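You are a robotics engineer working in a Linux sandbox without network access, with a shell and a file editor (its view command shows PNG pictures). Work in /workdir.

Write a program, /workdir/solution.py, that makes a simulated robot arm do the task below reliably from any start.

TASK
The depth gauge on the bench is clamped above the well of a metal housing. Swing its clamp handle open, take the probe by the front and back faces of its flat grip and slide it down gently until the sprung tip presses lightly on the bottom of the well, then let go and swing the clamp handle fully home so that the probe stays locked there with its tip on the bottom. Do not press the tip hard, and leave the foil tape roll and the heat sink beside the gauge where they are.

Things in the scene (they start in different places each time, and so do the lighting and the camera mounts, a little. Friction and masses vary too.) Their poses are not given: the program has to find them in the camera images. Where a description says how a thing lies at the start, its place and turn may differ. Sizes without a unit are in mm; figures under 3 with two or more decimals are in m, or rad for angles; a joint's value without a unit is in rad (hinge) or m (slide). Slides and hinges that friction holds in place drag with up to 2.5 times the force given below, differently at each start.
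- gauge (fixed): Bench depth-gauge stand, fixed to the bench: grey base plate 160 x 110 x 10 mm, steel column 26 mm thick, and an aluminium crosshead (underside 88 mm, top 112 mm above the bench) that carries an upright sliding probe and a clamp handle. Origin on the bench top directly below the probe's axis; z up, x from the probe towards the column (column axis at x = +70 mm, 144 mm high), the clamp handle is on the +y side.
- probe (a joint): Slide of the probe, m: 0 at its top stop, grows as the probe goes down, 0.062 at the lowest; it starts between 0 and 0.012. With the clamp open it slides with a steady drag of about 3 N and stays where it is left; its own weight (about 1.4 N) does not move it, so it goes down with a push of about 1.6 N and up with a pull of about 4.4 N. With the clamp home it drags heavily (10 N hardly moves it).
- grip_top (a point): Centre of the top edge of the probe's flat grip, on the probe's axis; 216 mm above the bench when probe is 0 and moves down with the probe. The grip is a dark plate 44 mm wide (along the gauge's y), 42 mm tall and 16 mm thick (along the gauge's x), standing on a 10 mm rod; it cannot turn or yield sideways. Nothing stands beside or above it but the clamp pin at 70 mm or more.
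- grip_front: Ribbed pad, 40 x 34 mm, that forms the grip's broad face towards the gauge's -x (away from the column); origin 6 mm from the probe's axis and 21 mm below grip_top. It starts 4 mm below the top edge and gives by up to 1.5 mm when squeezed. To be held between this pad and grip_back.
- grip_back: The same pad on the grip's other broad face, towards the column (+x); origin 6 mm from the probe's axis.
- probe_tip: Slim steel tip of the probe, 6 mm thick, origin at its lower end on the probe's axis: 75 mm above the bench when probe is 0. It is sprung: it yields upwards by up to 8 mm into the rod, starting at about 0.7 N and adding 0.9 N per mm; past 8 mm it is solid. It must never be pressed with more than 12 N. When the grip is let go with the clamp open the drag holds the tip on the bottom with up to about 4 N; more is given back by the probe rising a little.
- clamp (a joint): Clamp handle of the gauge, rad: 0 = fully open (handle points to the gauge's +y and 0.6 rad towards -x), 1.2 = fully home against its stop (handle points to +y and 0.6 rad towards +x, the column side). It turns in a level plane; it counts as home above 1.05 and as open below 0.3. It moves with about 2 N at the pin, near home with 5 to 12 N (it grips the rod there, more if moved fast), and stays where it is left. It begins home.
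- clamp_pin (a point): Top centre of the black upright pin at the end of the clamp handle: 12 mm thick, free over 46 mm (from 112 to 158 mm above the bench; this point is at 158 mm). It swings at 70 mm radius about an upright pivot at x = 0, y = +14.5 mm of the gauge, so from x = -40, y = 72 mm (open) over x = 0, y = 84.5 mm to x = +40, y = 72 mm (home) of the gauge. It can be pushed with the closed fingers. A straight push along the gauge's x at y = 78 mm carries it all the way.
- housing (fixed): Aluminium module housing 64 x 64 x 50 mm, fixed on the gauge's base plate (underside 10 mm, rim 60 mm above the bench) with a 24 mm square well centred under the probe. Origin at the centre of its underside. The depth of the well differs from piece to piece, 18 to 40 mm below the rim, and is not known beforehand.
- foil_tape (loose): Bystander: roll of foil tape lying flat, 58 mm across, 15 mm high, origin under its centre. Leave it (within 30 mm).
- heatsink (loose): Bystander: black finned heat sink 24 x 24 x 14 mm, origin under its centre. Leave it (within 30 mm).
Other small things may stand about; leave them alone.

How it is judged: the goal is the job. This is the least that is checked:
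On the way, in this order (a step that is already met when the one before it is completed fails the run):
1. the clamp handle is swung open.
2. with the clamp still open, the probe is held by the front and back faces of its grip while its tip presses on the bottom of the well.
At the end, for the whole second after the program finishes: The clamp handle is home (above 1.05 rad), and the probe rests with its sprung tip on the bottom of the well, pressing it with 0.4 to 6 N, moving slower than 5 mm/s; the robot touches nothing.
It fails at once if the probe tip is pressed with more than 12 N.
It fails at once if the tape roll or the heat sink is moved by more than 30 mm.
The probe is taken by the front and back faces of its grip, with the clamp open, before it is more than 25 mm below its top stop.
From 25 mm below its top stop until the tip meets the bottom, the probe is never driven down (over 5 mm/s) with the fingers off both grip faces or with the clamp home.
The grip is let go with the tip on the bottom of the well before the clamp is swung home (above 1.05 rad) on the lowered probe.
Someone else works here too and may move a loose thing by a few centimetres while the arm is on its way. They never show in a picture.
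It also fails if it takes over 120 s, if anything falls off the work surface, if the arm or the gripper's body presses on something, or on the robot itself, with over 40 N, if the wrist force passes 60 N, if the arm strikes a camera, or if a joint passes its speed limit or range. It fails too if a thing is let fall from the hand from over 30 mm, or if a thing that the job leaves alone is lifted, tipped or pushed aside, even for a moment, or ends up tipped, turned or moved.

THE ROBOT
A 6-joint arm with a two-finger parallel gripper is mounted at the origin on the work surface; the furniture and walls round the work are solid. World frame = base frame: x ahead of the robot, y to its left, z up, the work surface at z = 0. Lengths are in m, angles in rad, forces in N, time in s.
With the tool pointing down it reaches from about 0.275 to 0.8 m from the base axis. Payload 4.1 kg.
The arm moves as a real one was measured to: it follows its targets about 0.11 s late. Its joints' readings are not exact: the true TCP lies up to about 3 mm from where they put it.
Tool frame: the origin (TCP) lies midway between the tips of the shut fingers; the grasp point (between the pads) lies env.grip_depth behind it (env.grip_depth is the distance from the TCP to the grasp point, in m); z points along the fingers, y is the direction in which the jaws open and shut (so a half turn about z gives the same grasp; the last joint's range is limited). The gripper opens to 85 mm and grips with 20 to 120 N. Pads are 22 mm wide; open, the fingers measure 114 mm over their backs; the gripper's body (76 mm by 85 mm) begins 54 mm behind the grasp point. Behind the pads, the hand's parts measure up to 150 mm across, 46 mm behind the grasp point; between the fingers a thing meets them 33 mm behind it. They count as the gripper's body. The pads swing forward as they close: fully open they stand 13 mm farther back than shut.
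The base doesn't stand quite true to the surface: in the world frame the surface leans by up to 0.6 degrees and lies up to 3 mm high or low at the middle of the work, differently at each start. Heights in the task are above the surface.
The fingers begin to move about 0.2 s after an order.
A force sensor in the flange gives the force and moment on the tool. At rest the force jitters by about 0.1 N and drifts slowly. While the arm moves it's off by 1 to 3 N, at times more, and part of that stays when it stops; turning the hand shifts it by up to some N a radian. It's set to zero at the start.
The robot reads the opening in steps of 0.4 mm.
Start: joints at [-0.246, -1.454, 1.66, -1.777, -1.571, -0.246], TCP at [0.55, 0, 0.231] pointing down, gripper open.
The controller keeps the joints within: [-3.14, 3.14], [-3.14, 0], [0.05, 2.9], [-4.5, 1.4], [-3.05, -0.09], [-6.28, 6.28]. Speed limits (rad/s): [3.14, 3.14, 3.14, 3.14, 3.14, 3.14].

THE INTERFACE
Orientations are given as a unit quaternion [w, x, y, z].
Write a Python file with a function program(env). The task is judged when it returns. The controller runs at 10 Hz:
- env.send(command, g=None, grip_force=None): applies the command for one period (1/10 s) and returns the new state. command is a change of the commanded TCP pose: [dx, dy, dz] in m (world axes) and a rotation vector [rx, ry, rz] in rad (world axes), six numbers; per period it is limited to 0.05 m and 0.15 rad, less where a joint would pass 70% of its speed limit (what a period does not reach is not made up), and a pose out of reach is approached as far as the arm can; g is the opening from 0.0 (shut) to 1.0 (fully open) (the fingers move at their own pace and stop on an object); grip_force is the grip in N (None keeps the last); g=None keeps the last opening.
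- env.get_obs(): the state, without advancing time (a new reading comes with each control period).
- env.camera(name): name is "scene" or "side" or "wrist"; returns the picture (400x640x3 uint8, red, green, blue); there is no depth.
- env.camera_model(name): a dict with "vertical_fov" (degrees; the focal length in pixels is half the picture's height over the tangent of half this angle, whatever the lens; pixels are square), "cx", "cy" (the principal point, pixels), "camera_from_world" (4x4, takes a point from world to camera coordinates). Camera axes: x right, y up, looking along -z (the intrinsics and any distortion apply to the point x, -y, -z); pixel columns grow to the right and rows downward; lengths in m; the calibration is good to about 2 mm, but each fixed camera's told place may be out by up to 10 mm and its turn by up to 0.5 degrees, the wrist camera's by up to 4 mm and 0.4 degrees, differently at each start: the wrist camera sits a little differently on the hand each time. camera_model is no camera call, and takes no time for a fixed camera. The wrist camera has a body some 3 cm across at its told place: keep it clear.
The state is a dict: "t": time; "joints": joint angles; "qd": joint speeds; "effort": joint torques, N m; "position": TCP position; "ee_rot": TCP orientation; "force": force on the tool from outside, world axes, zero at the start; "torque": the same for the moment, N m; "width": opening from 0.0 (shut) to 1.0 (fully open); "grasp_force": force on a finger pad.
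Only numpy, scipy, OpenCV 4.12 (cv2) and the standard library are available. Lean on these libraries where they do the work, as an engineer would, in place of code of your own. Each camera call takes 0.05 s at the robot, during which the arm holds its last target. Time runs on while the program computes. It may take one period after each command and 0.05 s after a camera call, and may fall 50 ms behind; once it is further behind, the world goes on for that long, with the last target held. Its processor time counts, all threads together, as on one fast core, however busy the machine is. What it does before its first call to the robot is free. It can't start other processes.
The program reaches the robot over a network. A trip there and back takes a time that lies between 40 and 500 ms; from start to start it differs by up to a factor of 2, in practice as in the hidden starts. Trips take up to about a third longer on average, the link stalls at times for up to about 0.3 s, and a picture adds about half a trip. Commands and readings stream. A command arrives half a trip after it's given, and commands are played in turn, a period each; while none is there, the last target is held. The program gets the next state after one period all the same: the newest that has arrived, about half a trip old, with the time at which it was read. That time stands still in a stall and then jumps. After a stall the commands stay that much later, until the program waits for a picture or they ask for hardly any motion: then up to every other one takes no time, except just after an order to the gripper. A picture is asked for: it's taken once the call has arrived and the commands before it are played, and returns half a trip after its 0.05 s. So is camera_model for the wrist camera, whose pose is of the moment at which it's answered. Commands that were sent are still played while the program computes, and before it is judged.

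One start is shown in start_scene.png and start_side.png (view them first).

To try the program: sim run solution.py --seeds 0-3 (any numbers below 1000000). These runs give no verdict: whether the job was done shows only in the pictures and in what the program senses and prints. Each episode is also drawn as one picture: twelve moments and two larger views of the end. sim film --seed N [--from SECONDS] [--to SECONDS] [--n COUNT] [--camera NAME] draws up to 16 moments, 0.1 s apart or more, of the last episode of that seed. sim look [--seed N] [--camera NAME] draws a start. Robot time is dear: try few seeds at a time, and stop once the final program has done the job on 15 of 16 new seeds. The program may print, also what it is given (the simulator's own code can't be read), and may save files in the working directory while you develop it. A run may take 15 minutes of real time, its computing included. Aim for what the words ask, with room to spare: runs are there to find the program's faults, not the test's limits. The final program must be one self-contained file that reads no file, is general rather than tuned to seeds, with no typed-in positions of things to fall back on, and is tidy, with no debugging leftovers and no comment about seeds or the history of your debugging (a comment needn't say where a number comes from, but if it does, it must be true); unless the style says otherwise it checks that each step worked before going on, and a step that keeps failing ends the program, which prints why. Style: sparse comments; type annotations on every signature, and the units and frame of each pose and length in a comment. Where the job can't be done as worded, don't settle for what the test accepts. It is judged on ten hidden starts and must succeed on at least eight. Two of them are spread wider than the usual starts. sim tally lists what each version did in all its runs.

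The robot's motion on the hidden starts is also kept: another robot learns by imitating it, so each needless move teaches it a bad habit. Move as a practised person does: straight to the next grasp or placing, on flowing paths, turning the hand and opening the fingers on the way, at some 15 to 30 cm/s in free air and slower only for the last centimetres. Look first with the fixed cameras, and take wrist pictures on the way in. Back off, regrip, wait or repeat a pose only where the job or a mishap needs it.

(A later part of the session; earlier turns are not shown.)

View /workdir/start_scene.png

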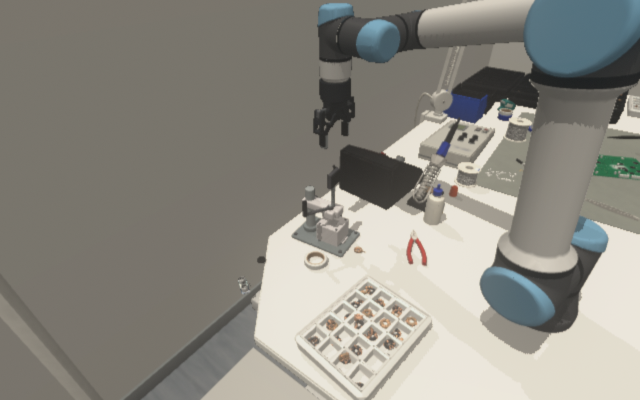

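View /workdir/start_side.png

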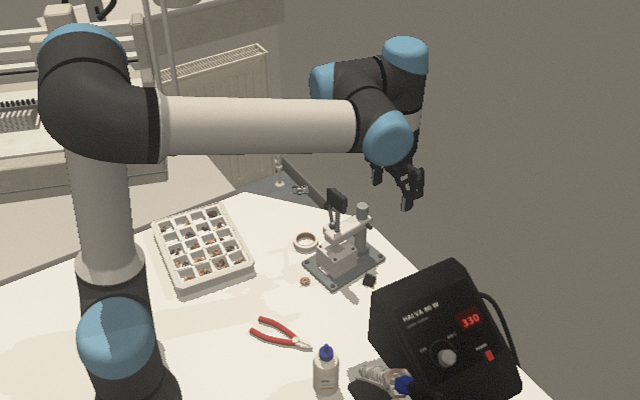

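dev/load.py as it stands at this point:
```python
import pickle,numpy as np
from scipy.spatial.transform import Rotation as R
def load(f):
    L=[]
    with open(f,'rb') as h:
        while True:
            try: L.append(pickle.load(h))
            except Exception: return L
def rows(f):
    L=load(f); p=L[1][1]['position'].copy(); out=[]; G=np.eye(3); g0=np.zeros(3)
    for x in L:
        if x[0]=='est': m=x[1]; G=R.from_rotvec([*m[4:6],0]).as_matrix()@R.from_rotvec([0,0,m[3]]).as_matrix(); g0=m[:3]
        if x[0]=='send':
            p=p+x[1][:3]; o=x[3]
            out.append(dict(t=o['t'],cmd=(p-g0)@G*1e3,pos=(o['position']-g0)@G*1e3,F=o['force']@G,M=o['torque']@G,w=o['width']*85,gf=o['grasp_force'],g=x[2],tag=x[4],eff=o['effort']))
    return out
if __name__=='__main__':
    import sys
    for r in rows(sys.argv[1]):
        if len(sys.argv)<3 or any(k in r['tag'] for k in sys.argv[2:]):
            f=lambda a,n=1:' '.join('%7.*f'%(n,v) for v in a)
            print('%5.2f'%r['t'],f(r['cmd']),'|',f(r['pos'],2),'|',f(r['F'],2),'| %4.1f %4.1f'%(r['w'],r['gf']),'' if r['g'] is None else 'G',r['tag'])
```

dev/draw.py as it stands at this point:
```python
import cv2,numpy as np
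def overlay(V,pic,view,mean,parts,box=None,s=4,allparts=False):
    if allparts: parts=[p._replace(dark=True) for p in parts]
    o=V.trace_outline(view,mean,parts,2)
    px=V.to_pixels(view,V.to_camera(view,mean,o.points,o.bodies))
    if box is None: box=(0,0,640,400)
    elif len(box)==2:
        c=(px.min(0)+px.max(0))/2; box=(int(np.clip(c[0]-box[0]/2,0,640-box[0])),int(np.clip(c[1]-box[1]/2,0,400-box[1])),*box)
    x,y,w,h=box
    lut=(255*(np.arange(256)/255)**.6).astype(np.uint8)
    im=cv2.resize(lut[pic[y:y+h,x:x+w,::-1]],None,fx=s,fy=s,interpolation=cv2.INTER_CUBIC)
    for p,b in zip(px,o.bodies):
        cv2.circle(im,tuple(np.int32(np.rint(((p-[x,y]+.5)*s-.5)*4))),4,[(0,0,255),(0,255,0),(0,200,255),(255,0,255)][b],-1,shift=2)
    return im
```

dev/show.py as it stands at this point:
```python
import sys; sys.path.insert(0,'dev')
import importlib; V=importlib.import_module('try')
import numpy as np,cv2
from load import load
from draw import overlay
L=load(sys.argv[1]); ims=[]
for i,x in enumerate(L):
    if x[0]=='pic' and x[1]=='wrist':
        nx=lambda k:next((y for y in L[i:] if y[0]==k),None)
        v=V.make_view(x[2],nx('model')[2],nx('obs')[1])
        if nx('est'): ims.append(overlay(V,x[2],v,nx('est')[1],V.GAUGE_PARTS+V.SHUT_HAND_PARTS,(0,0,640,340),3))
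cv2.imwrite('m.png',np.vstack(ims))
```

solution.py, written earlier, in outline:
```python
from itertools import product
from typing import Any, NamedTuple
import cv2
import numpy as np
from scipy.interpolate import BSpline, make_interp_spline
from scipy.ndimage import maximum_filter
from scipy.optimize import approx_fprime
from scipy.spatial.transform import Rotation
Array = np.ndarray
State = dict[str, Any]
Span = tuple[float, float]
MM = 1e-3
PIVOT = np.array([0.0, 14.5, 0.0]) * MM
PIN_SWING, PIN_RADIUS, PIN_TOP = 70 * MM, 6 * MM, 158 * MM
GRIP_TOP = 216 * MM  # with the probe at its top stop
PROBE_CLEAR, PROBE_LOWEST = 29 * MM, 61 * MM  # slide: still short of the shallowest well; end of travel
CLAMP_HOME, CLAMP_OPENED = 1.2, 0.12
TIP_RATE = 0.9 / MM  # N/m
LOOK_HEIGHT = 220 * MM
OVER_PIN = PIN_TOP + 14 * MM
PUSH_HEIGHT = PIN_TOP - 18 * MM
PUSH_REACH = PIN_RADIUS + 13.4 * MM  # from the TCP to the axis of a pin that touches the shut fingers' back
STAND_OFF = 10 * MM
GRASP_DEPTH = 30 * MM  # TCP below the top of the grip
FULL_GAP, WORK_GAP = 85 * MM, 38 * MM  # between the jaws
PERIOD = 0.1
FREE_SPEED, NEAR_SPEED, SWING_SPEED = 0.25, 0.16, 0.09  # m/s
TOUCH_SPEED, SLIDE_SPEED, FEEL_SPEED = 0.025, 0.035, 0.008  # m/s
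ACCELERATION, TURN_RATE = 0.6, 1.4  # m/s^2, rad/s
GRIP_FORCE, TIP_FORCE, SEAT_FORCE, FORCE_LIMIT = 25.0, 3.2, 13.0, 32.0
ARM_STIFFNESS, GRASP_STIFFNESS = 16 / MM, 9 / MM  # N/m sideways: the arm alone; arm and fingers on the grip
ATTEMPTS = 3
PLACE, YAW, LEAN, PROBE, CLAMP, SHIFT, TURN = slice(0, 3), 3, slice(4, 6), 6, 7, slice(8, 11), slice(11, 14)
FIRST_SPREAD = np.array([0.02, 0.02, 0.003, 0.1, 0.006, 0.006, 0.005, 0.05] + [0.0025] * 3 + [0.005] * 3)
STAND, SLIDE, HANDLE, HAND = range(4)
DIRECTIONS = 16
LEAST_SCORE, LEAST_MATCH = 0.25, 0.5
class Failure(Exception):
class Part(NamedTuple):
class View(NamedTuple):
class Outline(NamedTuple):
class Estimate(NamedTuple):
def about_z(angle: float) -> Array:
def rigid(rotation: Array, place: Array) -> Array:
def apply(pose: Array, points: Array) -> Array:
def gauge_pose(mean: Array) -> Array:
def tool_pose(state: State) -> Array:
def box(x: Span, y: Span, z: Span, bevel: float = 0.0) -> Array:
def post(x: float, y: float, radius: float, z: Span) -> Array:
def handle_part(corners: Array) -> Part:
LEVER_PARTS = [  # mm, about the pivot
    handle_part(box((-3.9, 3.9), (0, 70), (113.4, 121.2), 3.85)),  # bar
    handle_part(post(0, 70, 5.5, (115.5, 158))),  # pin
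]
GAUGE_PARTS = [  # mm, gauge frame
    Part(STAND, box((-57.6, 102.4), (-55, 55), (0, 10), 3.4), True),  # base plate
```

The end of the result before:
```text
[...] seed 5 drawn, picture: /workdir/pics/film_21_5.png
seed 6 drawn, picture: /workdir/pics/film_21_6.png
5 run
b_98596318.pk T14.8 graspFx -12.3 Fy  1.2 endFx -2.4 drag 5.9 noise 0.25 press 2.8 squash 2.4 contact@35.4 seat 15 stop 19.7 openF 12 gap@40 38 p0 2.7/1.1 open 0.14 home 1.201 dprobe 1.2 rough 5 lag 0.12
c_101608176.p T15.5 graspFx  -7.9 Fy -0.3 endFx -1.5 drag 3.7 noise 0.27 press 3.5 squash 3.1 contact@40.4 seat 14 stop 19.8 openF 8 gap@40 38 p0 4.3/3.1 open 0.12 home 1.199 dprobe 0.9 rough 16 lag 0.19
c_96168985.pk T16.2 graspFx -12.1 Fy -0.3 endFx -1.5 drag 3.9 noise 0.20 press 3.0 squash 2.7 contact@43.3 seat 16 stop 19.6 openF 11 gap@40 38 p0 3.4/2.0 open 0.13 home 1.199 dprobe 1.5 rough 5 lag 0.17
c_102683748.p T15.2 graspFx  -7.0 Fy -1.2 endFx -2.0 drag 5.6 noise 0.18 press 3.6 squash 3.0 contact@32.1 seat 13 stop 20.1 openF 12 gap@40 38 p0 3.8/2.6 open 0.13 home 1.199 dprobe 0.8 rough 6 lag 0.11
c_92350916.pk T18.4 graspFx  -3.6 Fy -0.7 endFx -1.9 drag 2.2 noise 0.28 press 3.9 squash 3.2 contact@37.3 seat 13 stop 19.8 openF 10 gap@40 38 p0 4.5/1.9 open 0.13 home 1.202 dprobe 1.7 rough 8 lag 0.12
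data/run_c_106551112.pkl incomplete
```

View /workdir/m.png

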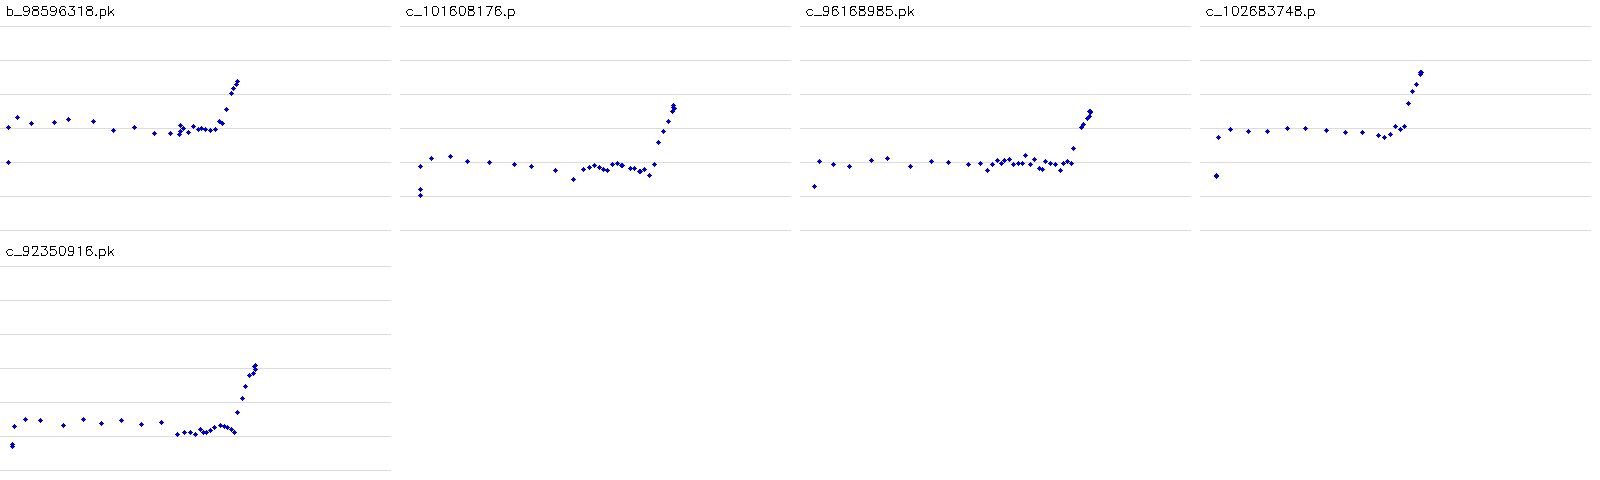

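```bash
cd /workdir; python3 dev/load.py data/run_c_106551112.pkl take lower; echo; python3 dev/load.py data/run_c_92350916.pkl lower let_go seat
cat > dev/show.py <<'E'
import sys; sys.path.insert(0,'dev'); sys.path.insert(0,'.')
import solution as V
import numpy as np,cv2
from load import load
from draw import overlay
def views(f):
    L=load(f); M=L[0][2]; H=M['camera_from_world']@V.tool_pose(L[1][1]); out=[]
    for i,x in enumerate(L):
        if x[0]=='pic' and x[1]=='wrist':
            nx=lambda k:next((y for y in L[i:] if y[0]==k),[0,None])[1]
            o=nx('obs'); out.append((x[2],V.make_view(x[2],M,H@np.linalg.inv(V.tool_pose(o)),o),nx('est')))
    return out,[x[1] for x in L if x[0]=='est'][0]
if __name__=='__main__':
    cv2.imwrite('m.png',np.vstack([overlay(V,p,v,m,V.GAUGE_PARTS+V.SHUT_HAND_PARTS,(110,0,470,300),3) for p,v,m in views(sys.argv[1])[0][:2]]))
E
python3 dev/show.py data/run_c_106551112.pkl
```

View /workdir/m.png

```text
 6.61   -12.0    75.8   142.0 |  -12.63   76.00  139.44 |    3.61   -0.69    1.20 | -0.0  1.2  take_probe/follow
 6.70    -9.6    75.5   149.8 |  -12.63   76.05  139.44 |    3.42   -0.81    0.96 | -0.0  1.2  take_probe/follow
 6.80    -5.6    73.8   162.7 |  -12.66   76.06  139.41 |    3.37   -0.79    0.97 | -0.0  1.2 G take_probe/follow
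 6.90    -2.0    69.2   173.9 |  -12.62   76.04  139.83 |    2.72   -2.30   -1.86 | -0.0  1.0  take_probe/follow
 7.01    -0.3    62.9   178.7 |  -11.72   75.84  143.31 |   -0.15   -2.57   -0.33 |  0.0  0.0  take_probe/follow
 7.11    -0.0    53.9   178.7 |   -9.16   75.14  151.33 |   -0.18   -2.53   -0.32 |  0.0  0.0  take_probe/follow
 7.21    -0.0    39.9   177.8 |   -5.38   73.00  162.88 |    0.57   -3.07   -0.50 |  0.7  0.0  take_probe/follow
 7.30     0.0    24.6   177.4 |   -2.45   69.51  171.80 |    0.58   -2.35    1.23 | 13.2  0.0  take_probe/follow
 7.40    -0.0    11.0   177.2 |   -0.68   64.05  177.13 |    1.01   -2.29    0.96 | 28.2  0.0  take_probe/follow
 7.50     0.0     2.8   177.1 |   -0.03   55.94  178.49 |    0.32   -2.36   -0.19 | 37.9  0.0  take_probe/follow
 7.61     0.0    -0.0   177.1 |    0.09   42.53  178.02 |    0.07   -2.69    0.08 | 37.9  0.0  take_probe/follow
 7.71     0.0    -0.0   177.1 |    0.13   28.02  177.53 |    0.74   -2.29    0.46 | 37.9  0.0 G take_probe
 7.77     0.0    -0.0   177.1 |    0.13   19.78  177.32 |    0.65   -3.51    0.52 | 37.9  0.0  take_probe
 7.91     0.0    -0.0   177.1 |    0.03    5.43  177.12 |    0.40   -3.75    0.14 | 37.9  0.0  take_probe
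 8.00     0.0    -0.0   177.1 |    0.03    1.38  177.10 |    0.66   -3.57   -0.00 | 37.9  0.0  take_probe
 8.10     0.0    -0.0   177.1 |    0.01    0.21  177.13 |    0.23   -2.88    0.20 | 37.9  0.0  take_probe
 8.20     0.0    -0.0   177.1 |   -0.02    0.02  177.11 |    0.29   -3.08   -0.05 | 28.6  0.0  take_probe
 8.30     0.0    -0.0   177.1 |   -0.34   -0.01  177.10 |  -15.95   -1.71    5.99 | 13.6 13.7  take_probe
 8.40    -0.2    -0.0   175.0 |   -0.91    0.01  176.86 |  -13.92   -2.36    4.29 | 12.5 24.4  lower_probe
 8.49    -0.5    -0.0   171.9 |   -0.93    0.04  176.83 |  -13.96   -2.42    4.09 | 12.5 24.4  lower_probe
 8.60    -0.8    -0.0   168.8 |   -0.89    0.04  176.84 |  -14.03   -2.21    4.03 | 12.5 24.4  lower_probe
 8.71    -1.0    -0.0   165.7 |   -0.87   -0.00  176.79 |  -14.75   -1.96    6.61 | 12.5 24.7  lower_probe
 8.79    -1.3    -0.0   162.6 |   -0.92    0.01  175.67 |  -13.63   -1.92    6.33 | 12.5 24.3  lower_probe
 8.89    -1.6    -0.0   159.5 |   -1.00    0.00  173.23 |  -12.08   -2.21    6.44 | 12.5 24.3  lower_probe
 8.97    -1.8    -0.0   157.0 |   -1.08   -0.01  171.07 |   -9.12   -2.07    6.32 | 12.5 24.4  lower_probe
 9.09    -1.8    -0.0   156.2 |   -1.19    0.03  167.31 |   -6.04   -2.54    6.19 | 12.5 24.4  lower_probe
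 9.20    -1.8    -0.0   155.4 |   -1.32    0.00  164.02 |   -3.79   -2.60    6.29 | 12.5 24.4  lower_probe
 9.28    -1.8    -0.0   154.6 |   -1.39    0.03  161.53 |   -1.50   -2.53    5.97 | 12.5 24.5  lower_probe
 9.37    -1.8    -0.0   153.8 |   -1.41   -0.02  159.30 |    0.87   -2.65    6.01 | 12.5 24.5  lower_probe
 9.50    -1.8    -0.0   153.4 |   -1.46   -0.02  157.11 |    1.74   -2.89    6.02 | 12.5 24.5  lower_probe
 9.60    -1.8    -0.0   153.4 |   -1.47    0.02  156.22 |    2.06   -2.50    6.21 | 12.5 24.5  lower_probe
 9.70    -1.8    -0.0   152.7 |   -1.45   -0.02  155.43 |    1.95   -2.40    6.04 | 12.5 24.5  lower_probe
 9.80    -1.8    -0.0   151.9 |   -1.46   -0.03  154.62 |    1.98   -2.50    6.20 | 12.5 24.5  lower_probe
 9.90    -1.8    -0.0   151.1 |   -1.44   -0.02  154.15 |    1.79   -1.90    6.05 | 12.5 24.5  lower_probe
10.00    -1.8    -0.0   150.6 |   -1.44   -0.02  153.94 |    1.60   -1.93    5.95 | 12.5 24.5  lower_probe
10.10    -1.8    -0.0   150.4 |   -1.45   -0.01  153.41 |    1.58   -1.68    6.41 | 12.5 24.5  lower_probe
10.20    -1.8    -0.0   150.0 |   -1.47    0.00  152.65 |    1.68   -2.20    6.43 | 12.5 24.5  lower_probe
10.27    -1.8    -0.0   149.6 |   -1.46   -0.03  152.14 |    1.87   -2.04    5.99 | 12.5 24.5  lower_probe
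10.41    -1.8    -0.0   148.8 |   -1.44   -0.04  151.31 |    1.48   -2.23    6.15 | 12.5 24.5  lower_probe
10.49    -1.8    -0.0   148.0 |   -1.45   -0.01  150.99 |    1.78   -2.03    6.04 | 12.5 24.5  lower_probe
10.60    -1.8    -0.0   147.4 |   -1.47   -0.03  150.63 |    1.57   -2.10    6.43 | 12.5 24.5  lower_probe
10.68    -1.8    -0.0   147.4 |   -1.46   -0.01  150.30 |    1.47   -2.20    6.42 | 12.5 24.5  lower_probe
10.81    -1.8    -0.0   147.2 |   -1.42   -0.02  149.52 |    1.35   -2.07    6.08 | 12.5 24.5  lower_probe
10.88    -1.8    -0.0   146.4 |   -1.44    0.02  148.94 |    1.61   -1.97    6.11 | 12.5 24.5  lower_probe
11.00    -1.8    -0.0   145.6 |   -1.45   -0.05  148.18 |    1.55   -2.33    6.30 | 12.5 24.5  lower_probe
11.11    -1.8    -0.0   144.9 |   -1.45   -0.03  147.89 |    1.57   -2.24    6.30 | 12.5 24.5  lower_probe
11.21    -1.8    -0.0   144.6 |   -1.43   -0.04  147.68 |    1.56   -2.32    6.31 | 12.5 24.5  lower_probe
11.30    -1.8    -0.0   144.4 |   -1.42   -0.04  147.14 |    1.39   -2.29    6.22 | 12.5 24.5  lower_probe
11.39    -1.8    -0.0   143.9 |   -1.45   -0.01  146.41 |    1.47   -2.09    6.32 | 12.5 24.5  lower_probe
11.51    -1.8    -0.0   143.1 |   -1.42   -0.00  145.66 |    1.77   -2.24    6.18 | 12.5 24.5  lower_probe
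11.60    -1.8    -0.0   142.3 |   -1.45   -0.00  145.23 |    1.72   -2.10    5.93 | 12.5 24.5  lower_probe
11.71    -1.8    -0.0   141.7 |   -1.43   -0.02  144.98 |    1.97   -2.31    6.49 | 12.5 24.5  lower_probe
11.79    -1.8    -0.0   141.5 |   -1.42   -0.05  144.59 |    1.69   -2.26    6.32 | 12.5 24.5  lower_probe
11.90    -1.8    -0.0   141.2 |   -1.45   -0.01  143.88 |    1.44   -1.97    6.16 | 12.5 24.5  lower_probe
12.00    -1.8    -0.0   140.5 |   -1.43   -0.03  143.13 |    1.51   -2.05    6.10 | 12.5 24.5  lower_probe
12.10    -1.8    -0.0   139.7 |   -1.45   -0.01  142.41 |    1.62   -1.99    5.87 | 12.5 24.5  lower_probe
12.21    -1.8    -0.0   138.9 |   -1.43   -0.04  142.09 |    1.49   -2.32    6.34 | 12.5 24.5  lower_probe
12.22    -1.8    -0.0   138.5 |   -1.44   -0.01  142.00 |    1.63   -2.14    6.14 | 12.5 24.5  lower_probe
12.38    -1.8    -0.0   138.4 |   -1.42   -0.03  141.35 |    1.31   -2.48    6.57 | 12.5 24.5  lower_probe
12.48    -1.8    -0.0   138.0 |   -1.42   -0.02  140.63 |    1.89   -2.20    6.38 | 12.5 24.5  lower_probe
12.61    -1.8    -0.0   137.4 |   -1.43    0.00  140.14 |    1.77   -2.56    6.64 | 12.5 24.5  lower_probe
12.71    -1.8    -0.0   137.0 |   -1.43   -0.01  139.57 |    1.86   -2.37    6.24 | 12.5 24.5  lower_probe
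12.78    -1.8    -0.0   136.2 |   -1.42    0.01  139.22 |    1.99   -2.60    6.00 | 12.5 24.5  lower_probe
12.91    -1.8    -0.0   135.7 |   -1.44   -0.01  138.60 |    1.85   -2.11    5.88 | 12.5 24.5  lower_probe
12.98    -1.8    -0.0   135.0 |   -1.44    0.02  138.18 |    1.98   -2.16    5.84 | 12.5 24.5  lower_probe
13.11    -1.8    -0.0   134.6 |   -1.43   -0.03  137.52 |    1.83   -2.26    6.15 | 12.5 24.5  lower_probe
13.20    -1.8    -0.0   134.0 |   -1.40   -0.03  136.91 |    2.09   -2.07    5.65 | 12.5 24.5  lower_probe
13.31    -1.8    -0.0   133.4 |   -1.44    0.01  136.24 |    1.92   -2.57    6.10 | 12.5 24.5  lower_probe
13.40    -1.8    -0.0   132.7 |   -1.42   -0.04  135.74 |    2.12   -2.30    5.64 | 12.5 24.5  lower_probe
13.50    -1.8    -0.0   132.2 |   -1.42    0.02  135.21 |    1.76   -2.16    5.91 | 12.5 24.5  lower_probe
13.61    -1.8    -0.0   131.7 |   -1.43   -0.02  134.60 |    2.01   -2.27    6.16 | 12.5 24.5  lower_probe
13.70    -1.8    -0.0   131.0 |   -1.42   -0.04  134.05 |    1.74   -2.37    5.92 | 12.5 24.5  lower_probe
13.81    -1.8    -0.0   130.5 |   -1.42   -0.03  133.34 |    1.92   -2.33    6.06 | 12.5 24.5  lower_probe
13.90    -1.8    -0.0   129.8 |   -1.43   -0.01  132.83 |    1.86   -2.34    6.39 | 12.5 24.5  lower_probe
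14.01    -1.8    -0.0   129.4 |   -1.41   -0.01  132.25 |    1.97   -2.41    5.89 | 12.5 24.5  lower_probe
14.09    -1.8    -0.0   128.7 |   -1.44   -0.00  131.76 |    2.00   -2.08    5.85 | 12.5 24.5  lower_probe
14.21    -1.8    -0.0   128.2 |   -1.42    0.00  131.10 |    2.14   -1.89    6.06 | 12.5 24.5  lower_probe
14.31    -1.8    -0.0   127.5 |   -1.39   -0.01  130.46 |    2.01   -1.66    6.04 | 12.5 24.5  lower_probe
14.40    -1.8    -0.0   126.9 |   -1.40   -0.01  130.03 |    1.98   -1.95    5.99 | 12.5 24.5  lower_probe
14.49    -1.8    -0.0   126.5 |   -1.42   -0.00  129.44 |    2.21   -2.08    6.50 | 12.5 24.5  lower_probe
14.58    -1.8    -0.0   126.2 |   -1.40   -0.03  128.98 |    2.08   -1.99    6.18 | 12.5 24.5  lower_probe
14.71    -1.8    -0.0   125.7 |   -1.39   -0.02  128.25 |    2.16   -2.22    6.43 | 12.5 24.5  lower_probe
14.81    -1.8    -0.0   125.1 |   -1.42   -0.02  127.61 |    2.17   -2.28    6.31 | 12.5 24.5  lower_probe
14.89    -1.8    -0.0   124.4 |   -1.41   -0.05  127.20 |    1.92   -1.86    6.49 | 12.5 24.5  lower_probe
14.99    -1.8    -0.0   124.2 |   -1.40   -0.02  126.81 |    2.06   -1.86    6.42 | 12.5 24.5  lower_probe
15.11    -1.8    -0.0   123.7 |   -1.39    0.00  126.29 |    1.97   -1.67    6.25 | 12.5 24.5  lower_probe
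15.21    -1.8    -0.0   123.1 |   -1.39    0.03  125.69 |    2.06   -2.30    6.25 | 12.5 24.5  lower_probe
15.29    -1.8    -0.0   122.4 |   -1.41   -0.03  125.18 |    2.04   -2.15    6.36 | 12.5 24.5  lower_probe
15.41    -1.8    -0.0   122.0 |   -1.41   -0.04  124.73 |    2.48   -1.97    6.45 | 12.5 24.5  lower_probe
15.50    -1.8    -0.0   123.5 |   -1.43   -0.03  124.33 |    2.26   -2.12    6.32 | 12.5 24.5  lower_probe/follow
15.58    -1.8    -0.0   125.5 |   -1.41   -0.01  123.89 |    1.99   -1.75    6.22 | 12.5 24.5  lower_probe/follow
15.71    -1.8    -0.0   127.0 |   -1.39    0.03  123.16 |    1.77   -1.61    7.39 | 12.5 24.6  lower_probe/follow

 8.79    -0.0    -0.0   181.9 |   -0.28    0.05  183.99 |   -0.04   -1.11    1.17 | 12.1 29.7  lower_probe
 8.89    -0.1    -0.0   178.7 |   -0.28    0.05  183.99 |    0.06   -1.07    1.27 | 12.1 29.7  lower_probe
 8.98    -0.1    -0.0   175.5 |   -0.30    0.06  184.01 |    0.01   -0.94    1.14 | 12.1 29.7  lower_probe
 9.09    -0.2    -0.0   172.3 |   -0.25    0.08  183.71 |   -0.90   -1.16    2.31 | 12.1 29.8  lower_probe
 9.19    -0.2    -0.0   169.1 |   -0.29    0.10  181.95 |   -0.32   -1.20    2.72 | 12.1 29.8  lower_probe
 9.28    -0.3    -0.0   166.0 |   -0.30    0.10  179.59 |   -0.08   -1.28    2.71 | 12.1 29.8  lower_probe
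 9.39    -0.3    -0.0   162.8 |   -0.31    0.10  175.95 |    0.18   -1.03    2.39 | 12.1 29.8  lower_probe
 9.49    -0.4    -0.0   159.6 |   -0.37    0.10  172.80 |    0.70   -1.09    2.74 | 12.1 29.8  lower_probe
 9.58    -0.4    -0.0   157.0 |   -0.38    0.10  169.87 |    0.51   -0.99    2.53 | 12.1 29.8  lower_probe
 9.68    -0.4    -0.0   156.2 |   -0.37    0.10  166.72 |    1.59   -0.86    2.70 | 12.1 29.8  lower_probe
 9.78    -0.4    -0.0   155.4 |   -0.43    0.09  163.51 |    2.37   -0.89    2.46 | 12.1 29.8  lower_probe
 9.89    -0.4    -0.0   154.6 |   -0.41    0.10  160.30 |    1.84   -0.51    2.55 | 12.1 29.8  lower_probe
 9.99    -0.4    -0.0   153.8 |   -0.47    0.09  157.84 |    3.14   -0.53    1.87 | 12.1 29.7  lower_probe
10.08    -0.4    -0.0   153.4 |   -0.46    0.10  156.66 |    2.93   -0.72    2.00 | 12.1 29.7  lower_probe
10.19    -0.4    -0.0   153.1 |   -0.43    0.09  155.69 |    2.91   -0.38    1.97 | 12.1 29.7  lower_probe
10.29    -0.4    -0.0   152.3 |   -0.45    0.12  154.90 |    2.66   -0.58    1.85 | 12.1 29.7  lower_probe
10.39    -0.4    -0.0   151.5 |   -0.46    0.11  154.13 |    2.95   -0.44    2.18 | 12.1 29.7  lower_probe
10.49    -0.4    -0.0   150.7 |   -0.43    0.12  153.67 |    2.45   -0.11    1.99 | 12.1 29.7  lower_probe
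10.59    -0.4    -0.0   150.1 |   -0.45    0.11  153.26 |    2.52   -0.38    2.00 | 12.1 29.7  lower_probe
10.69    -0.4    -0.0   149.7 |   -0.43    0.12  152.60 |    2.57   -0.21    2.11 | 12.1 29.7  lower_probe
10.78    -0.4    -0.0   149.0 |   -0.42    0.11  151.94 |    2.70   -0.61    2.30 | 12.1 29.7  lower_probe
10.89    -0.4    -0.0   148.4 |   -0.44    0.11  151.02 |    2.56   -0.63    2.37 | 12.1 29.7  lower_probe
10.99    -0.4    -0.0   147.9 |   -0.42    0.10  150.41 |    2.83   -0.53    2.30 | 12.1 29.7  lower_probe
11.09    -0.4    -0.0   147.2 |   -0.45    0.11  149.89 |    2.66   -0.44    2.25 | 12.1 29.7  lower_probe
11.19    -0.4    -0.0   146.6 |   -0.44    0.14  149.31 |    2.89   -0.37    2.17 | 12.1 29.7  lower_probe
11.28    -0.4    -0.0   146.0 |   -0.45    0.10  148.74 |    2.54   -0.41    1.96 | 12.1 29.7  lower_probe
11.38    -0.4    -0.0   145.2 |   -0.42    0.11  148.27 |    2.12   -0.42    3.17 | 12.1 29.9  lower_probe
11.49    -0.4    -0.0   145.2 |   -0.43    0.10  147.57 |    1.62   -0.54    3.95 | 12.1 29.9  lower_probe
11.59    -0.4    -0.0   145.2 |   -0.41    0.12  146.99 |    1.66   -0.46    4.69 | 12.1 30.0  lower_probe
11.68    -0.4    -0.0   145.2 |   -0.42    0.12  146.44 |    1.35   -0.94    5.34 | 12.1 30.1 G let_go
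11.78    -0.4    -0.0   145.2 |   -0.40    0.13  145.75 |    0.72   -1.23    5.45 | 12.1 30.1  let_go
11.86    -0.4    -0.0   145.2 |   -0.41    0.13  145.52 |    0.57   -1.33    5.71 | 12.1 30.1  let_go
11.97    -0.4    -0.0   145.2 |   -0.40    0.12  145.52 |    0.70   -1.30    5.89 | 12.1 30.1  let_go
12.08    -0.4    -0.0   145.2 |   -0.40    0.14  145.53 |    0.70   -1.14    5.86 | 12.1 30.1  let_go
12.19    -0.4    -0.0   145.2 |   -0.45    0.03  145.27 |    3.12   -0.73    0.36 | 22.9  0.0  let_go
15.09    21.6    71.3   140.0 |   15.31   75.37  139.97 |   -0.04    1.95   -0.00 | -0.0  1.3  close_clamp/seat_handle
15.18    21.6    71.3   140.0 |   17.23   74.20  139.94 |   -0.14    1.76    0.14 | -0.0  1.3  close_clamp/seat_handle
15.26    21.6    71.3   140.0 |   18.75   73.24  139.95 |   -0.06    1.54    0.02 | -0.0  1.3  close_clamp/seat_handle
15.38    21.6    71.3   140.0 |   20.31   72.25  139.86 |   -5.85    5.88    1.42 | -0.0  4.5  close_clamp/seat_handle
15.48    21.6    71.3   140.0 |   20.40   72.21  139.77 |   -7.70    7.16    2.01 | -0.0  5.4  close_clamp/seat_handle
15.59    21.6    71.3   140.0 |   20.48   72.21  139.86 |   -7.65    6.68    2.03 | -0.0  5.5  close_clamp/seat_handle
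15.69    21.7    71.3   140.0 |   20.46   72.19  139.85 |   -7.79    7.11    2.32 | -0.0  5.5  close_clamp/seat_handle
15.77    21.7    71.3   140.0 |   20.46   72.20  139.80 |   -7.84    6.72    2.33 | -0.0  5.5  close_clamp/seat_handle
15.88    21.7    71.3   140.0 |   20.45   72.18  139.83 |   -7.92    6.96    2.05 | -0.0  5.5  close_clamp/seat_handle
15.99    21.7    71.3   140.0 |   20.51   72.19  139.83 |   -8.25    6.67    2.18 | -0.0  5.7  close_clamp/seat_handle
16.08    21.7    71.3   140.0 |   20.51   72.19  139.82 |   -8.48    6.84    2.34 | -0.0  5.9  close_clamp/seat_handle
16.18    21.7    71.3   140.0 |   20.52   72.20  139.85 |   -8.88    6.54    2.20 | -0.0  6.0  close_clamp/seat_handle
16.29    21.7    71.3   140.0 |   20.51   72.20  139.83 |   -8.72    6.73    2.36 | -0.0  6.0  close_clamp/seat_handle
16.38    21.7    71.3   140.0 |   20.53   72.21  139.83 |   -8.96    6.58    2.29 | -0.0  6.0  close_clamp/seat_handle
16.48    21.7    71.3   140.0 |   20.50   72.22  139.81 |   -8.72    6.65    2.47 | -0.0  6.0  close_clamp/seat_handle
16.59    21.7    71.3   140.0 |   20.53   72.23  139.81 |   -8.97    6.62    2.25 | -0.0  6.1  close_clamp/seat_handle
16.68    21.7    71.3   140.0 |   20.55   72.20  139.82 |   -8.88    6.49    2.35 | -0.0  6.1  close_clamp/seat_handle
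16.78    21.8    71.3   140.0 |   20.54   72.22  139.80 |   -8.87    6.65    2.35 | -0.0  6.1  close_clamp/seat_handle
16.88    21.8    71.3   140.0 |   20.56   72.25  139.84 |   -8.99    6.68    2.35 | -0.0  6.1  close_clamp/seat_handle
16.98    21.8    71.3   140.0 |   20.54   72.23  139.81 |   -9.02    6.74    2.39 | -0.0  6.1  close_clamp/seat_handle
17.09    21.8    71.3   140.0 |   20.57   72.19  139.82 |   -9.14    6.76    2.58 | -0.0  6.1  close_clamp/seat_handle
17.18    21.8    71.3   140.0 |   20.52   72.20  139.78 |   -9.20    6.71    2.48 | -0.0  6.2  close_clamp/seat_handle
17.29    21.8    71.3   140.0 |   20.52   72.20  139.74 |   -9.17    6.65    2.31 | -0.0  6.2  close_clamp/seat_handle
17.39    21.8    71.3   140.0 |   20.53   72.20  139.81 |   -9.51    6.63    2.62 | -0.0  6.2  close_clamp/seat_handle
Traceback (most recent call last):
  File "/workdir/dev/show.py", line 14, in <module>
    cv2.imwrite('m.png',np.vstack([overlay(V,p,v,m,V.GAUGE_PARTS+V.SHUT_HAND_PARTS,(110,0,470,300),3) for p,v,m in views(sys.argv[1])[0][:2]]))
                                   ~~~~~~~^^^^^^^^^^^^^^^^^^^^^^^^^^^^^^^^^^^^^^^^^^^^^^^^^^^^^^^^^^^
  File "/workdir/dev/draw.py", line 5, in overlay
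    px=V.to_pixels(view,V.to_camera(view,mean,o.points,o.bodies))
TypeError: to_pixels() missing 2 required positional arguments: 'points' and 'bodies'
```

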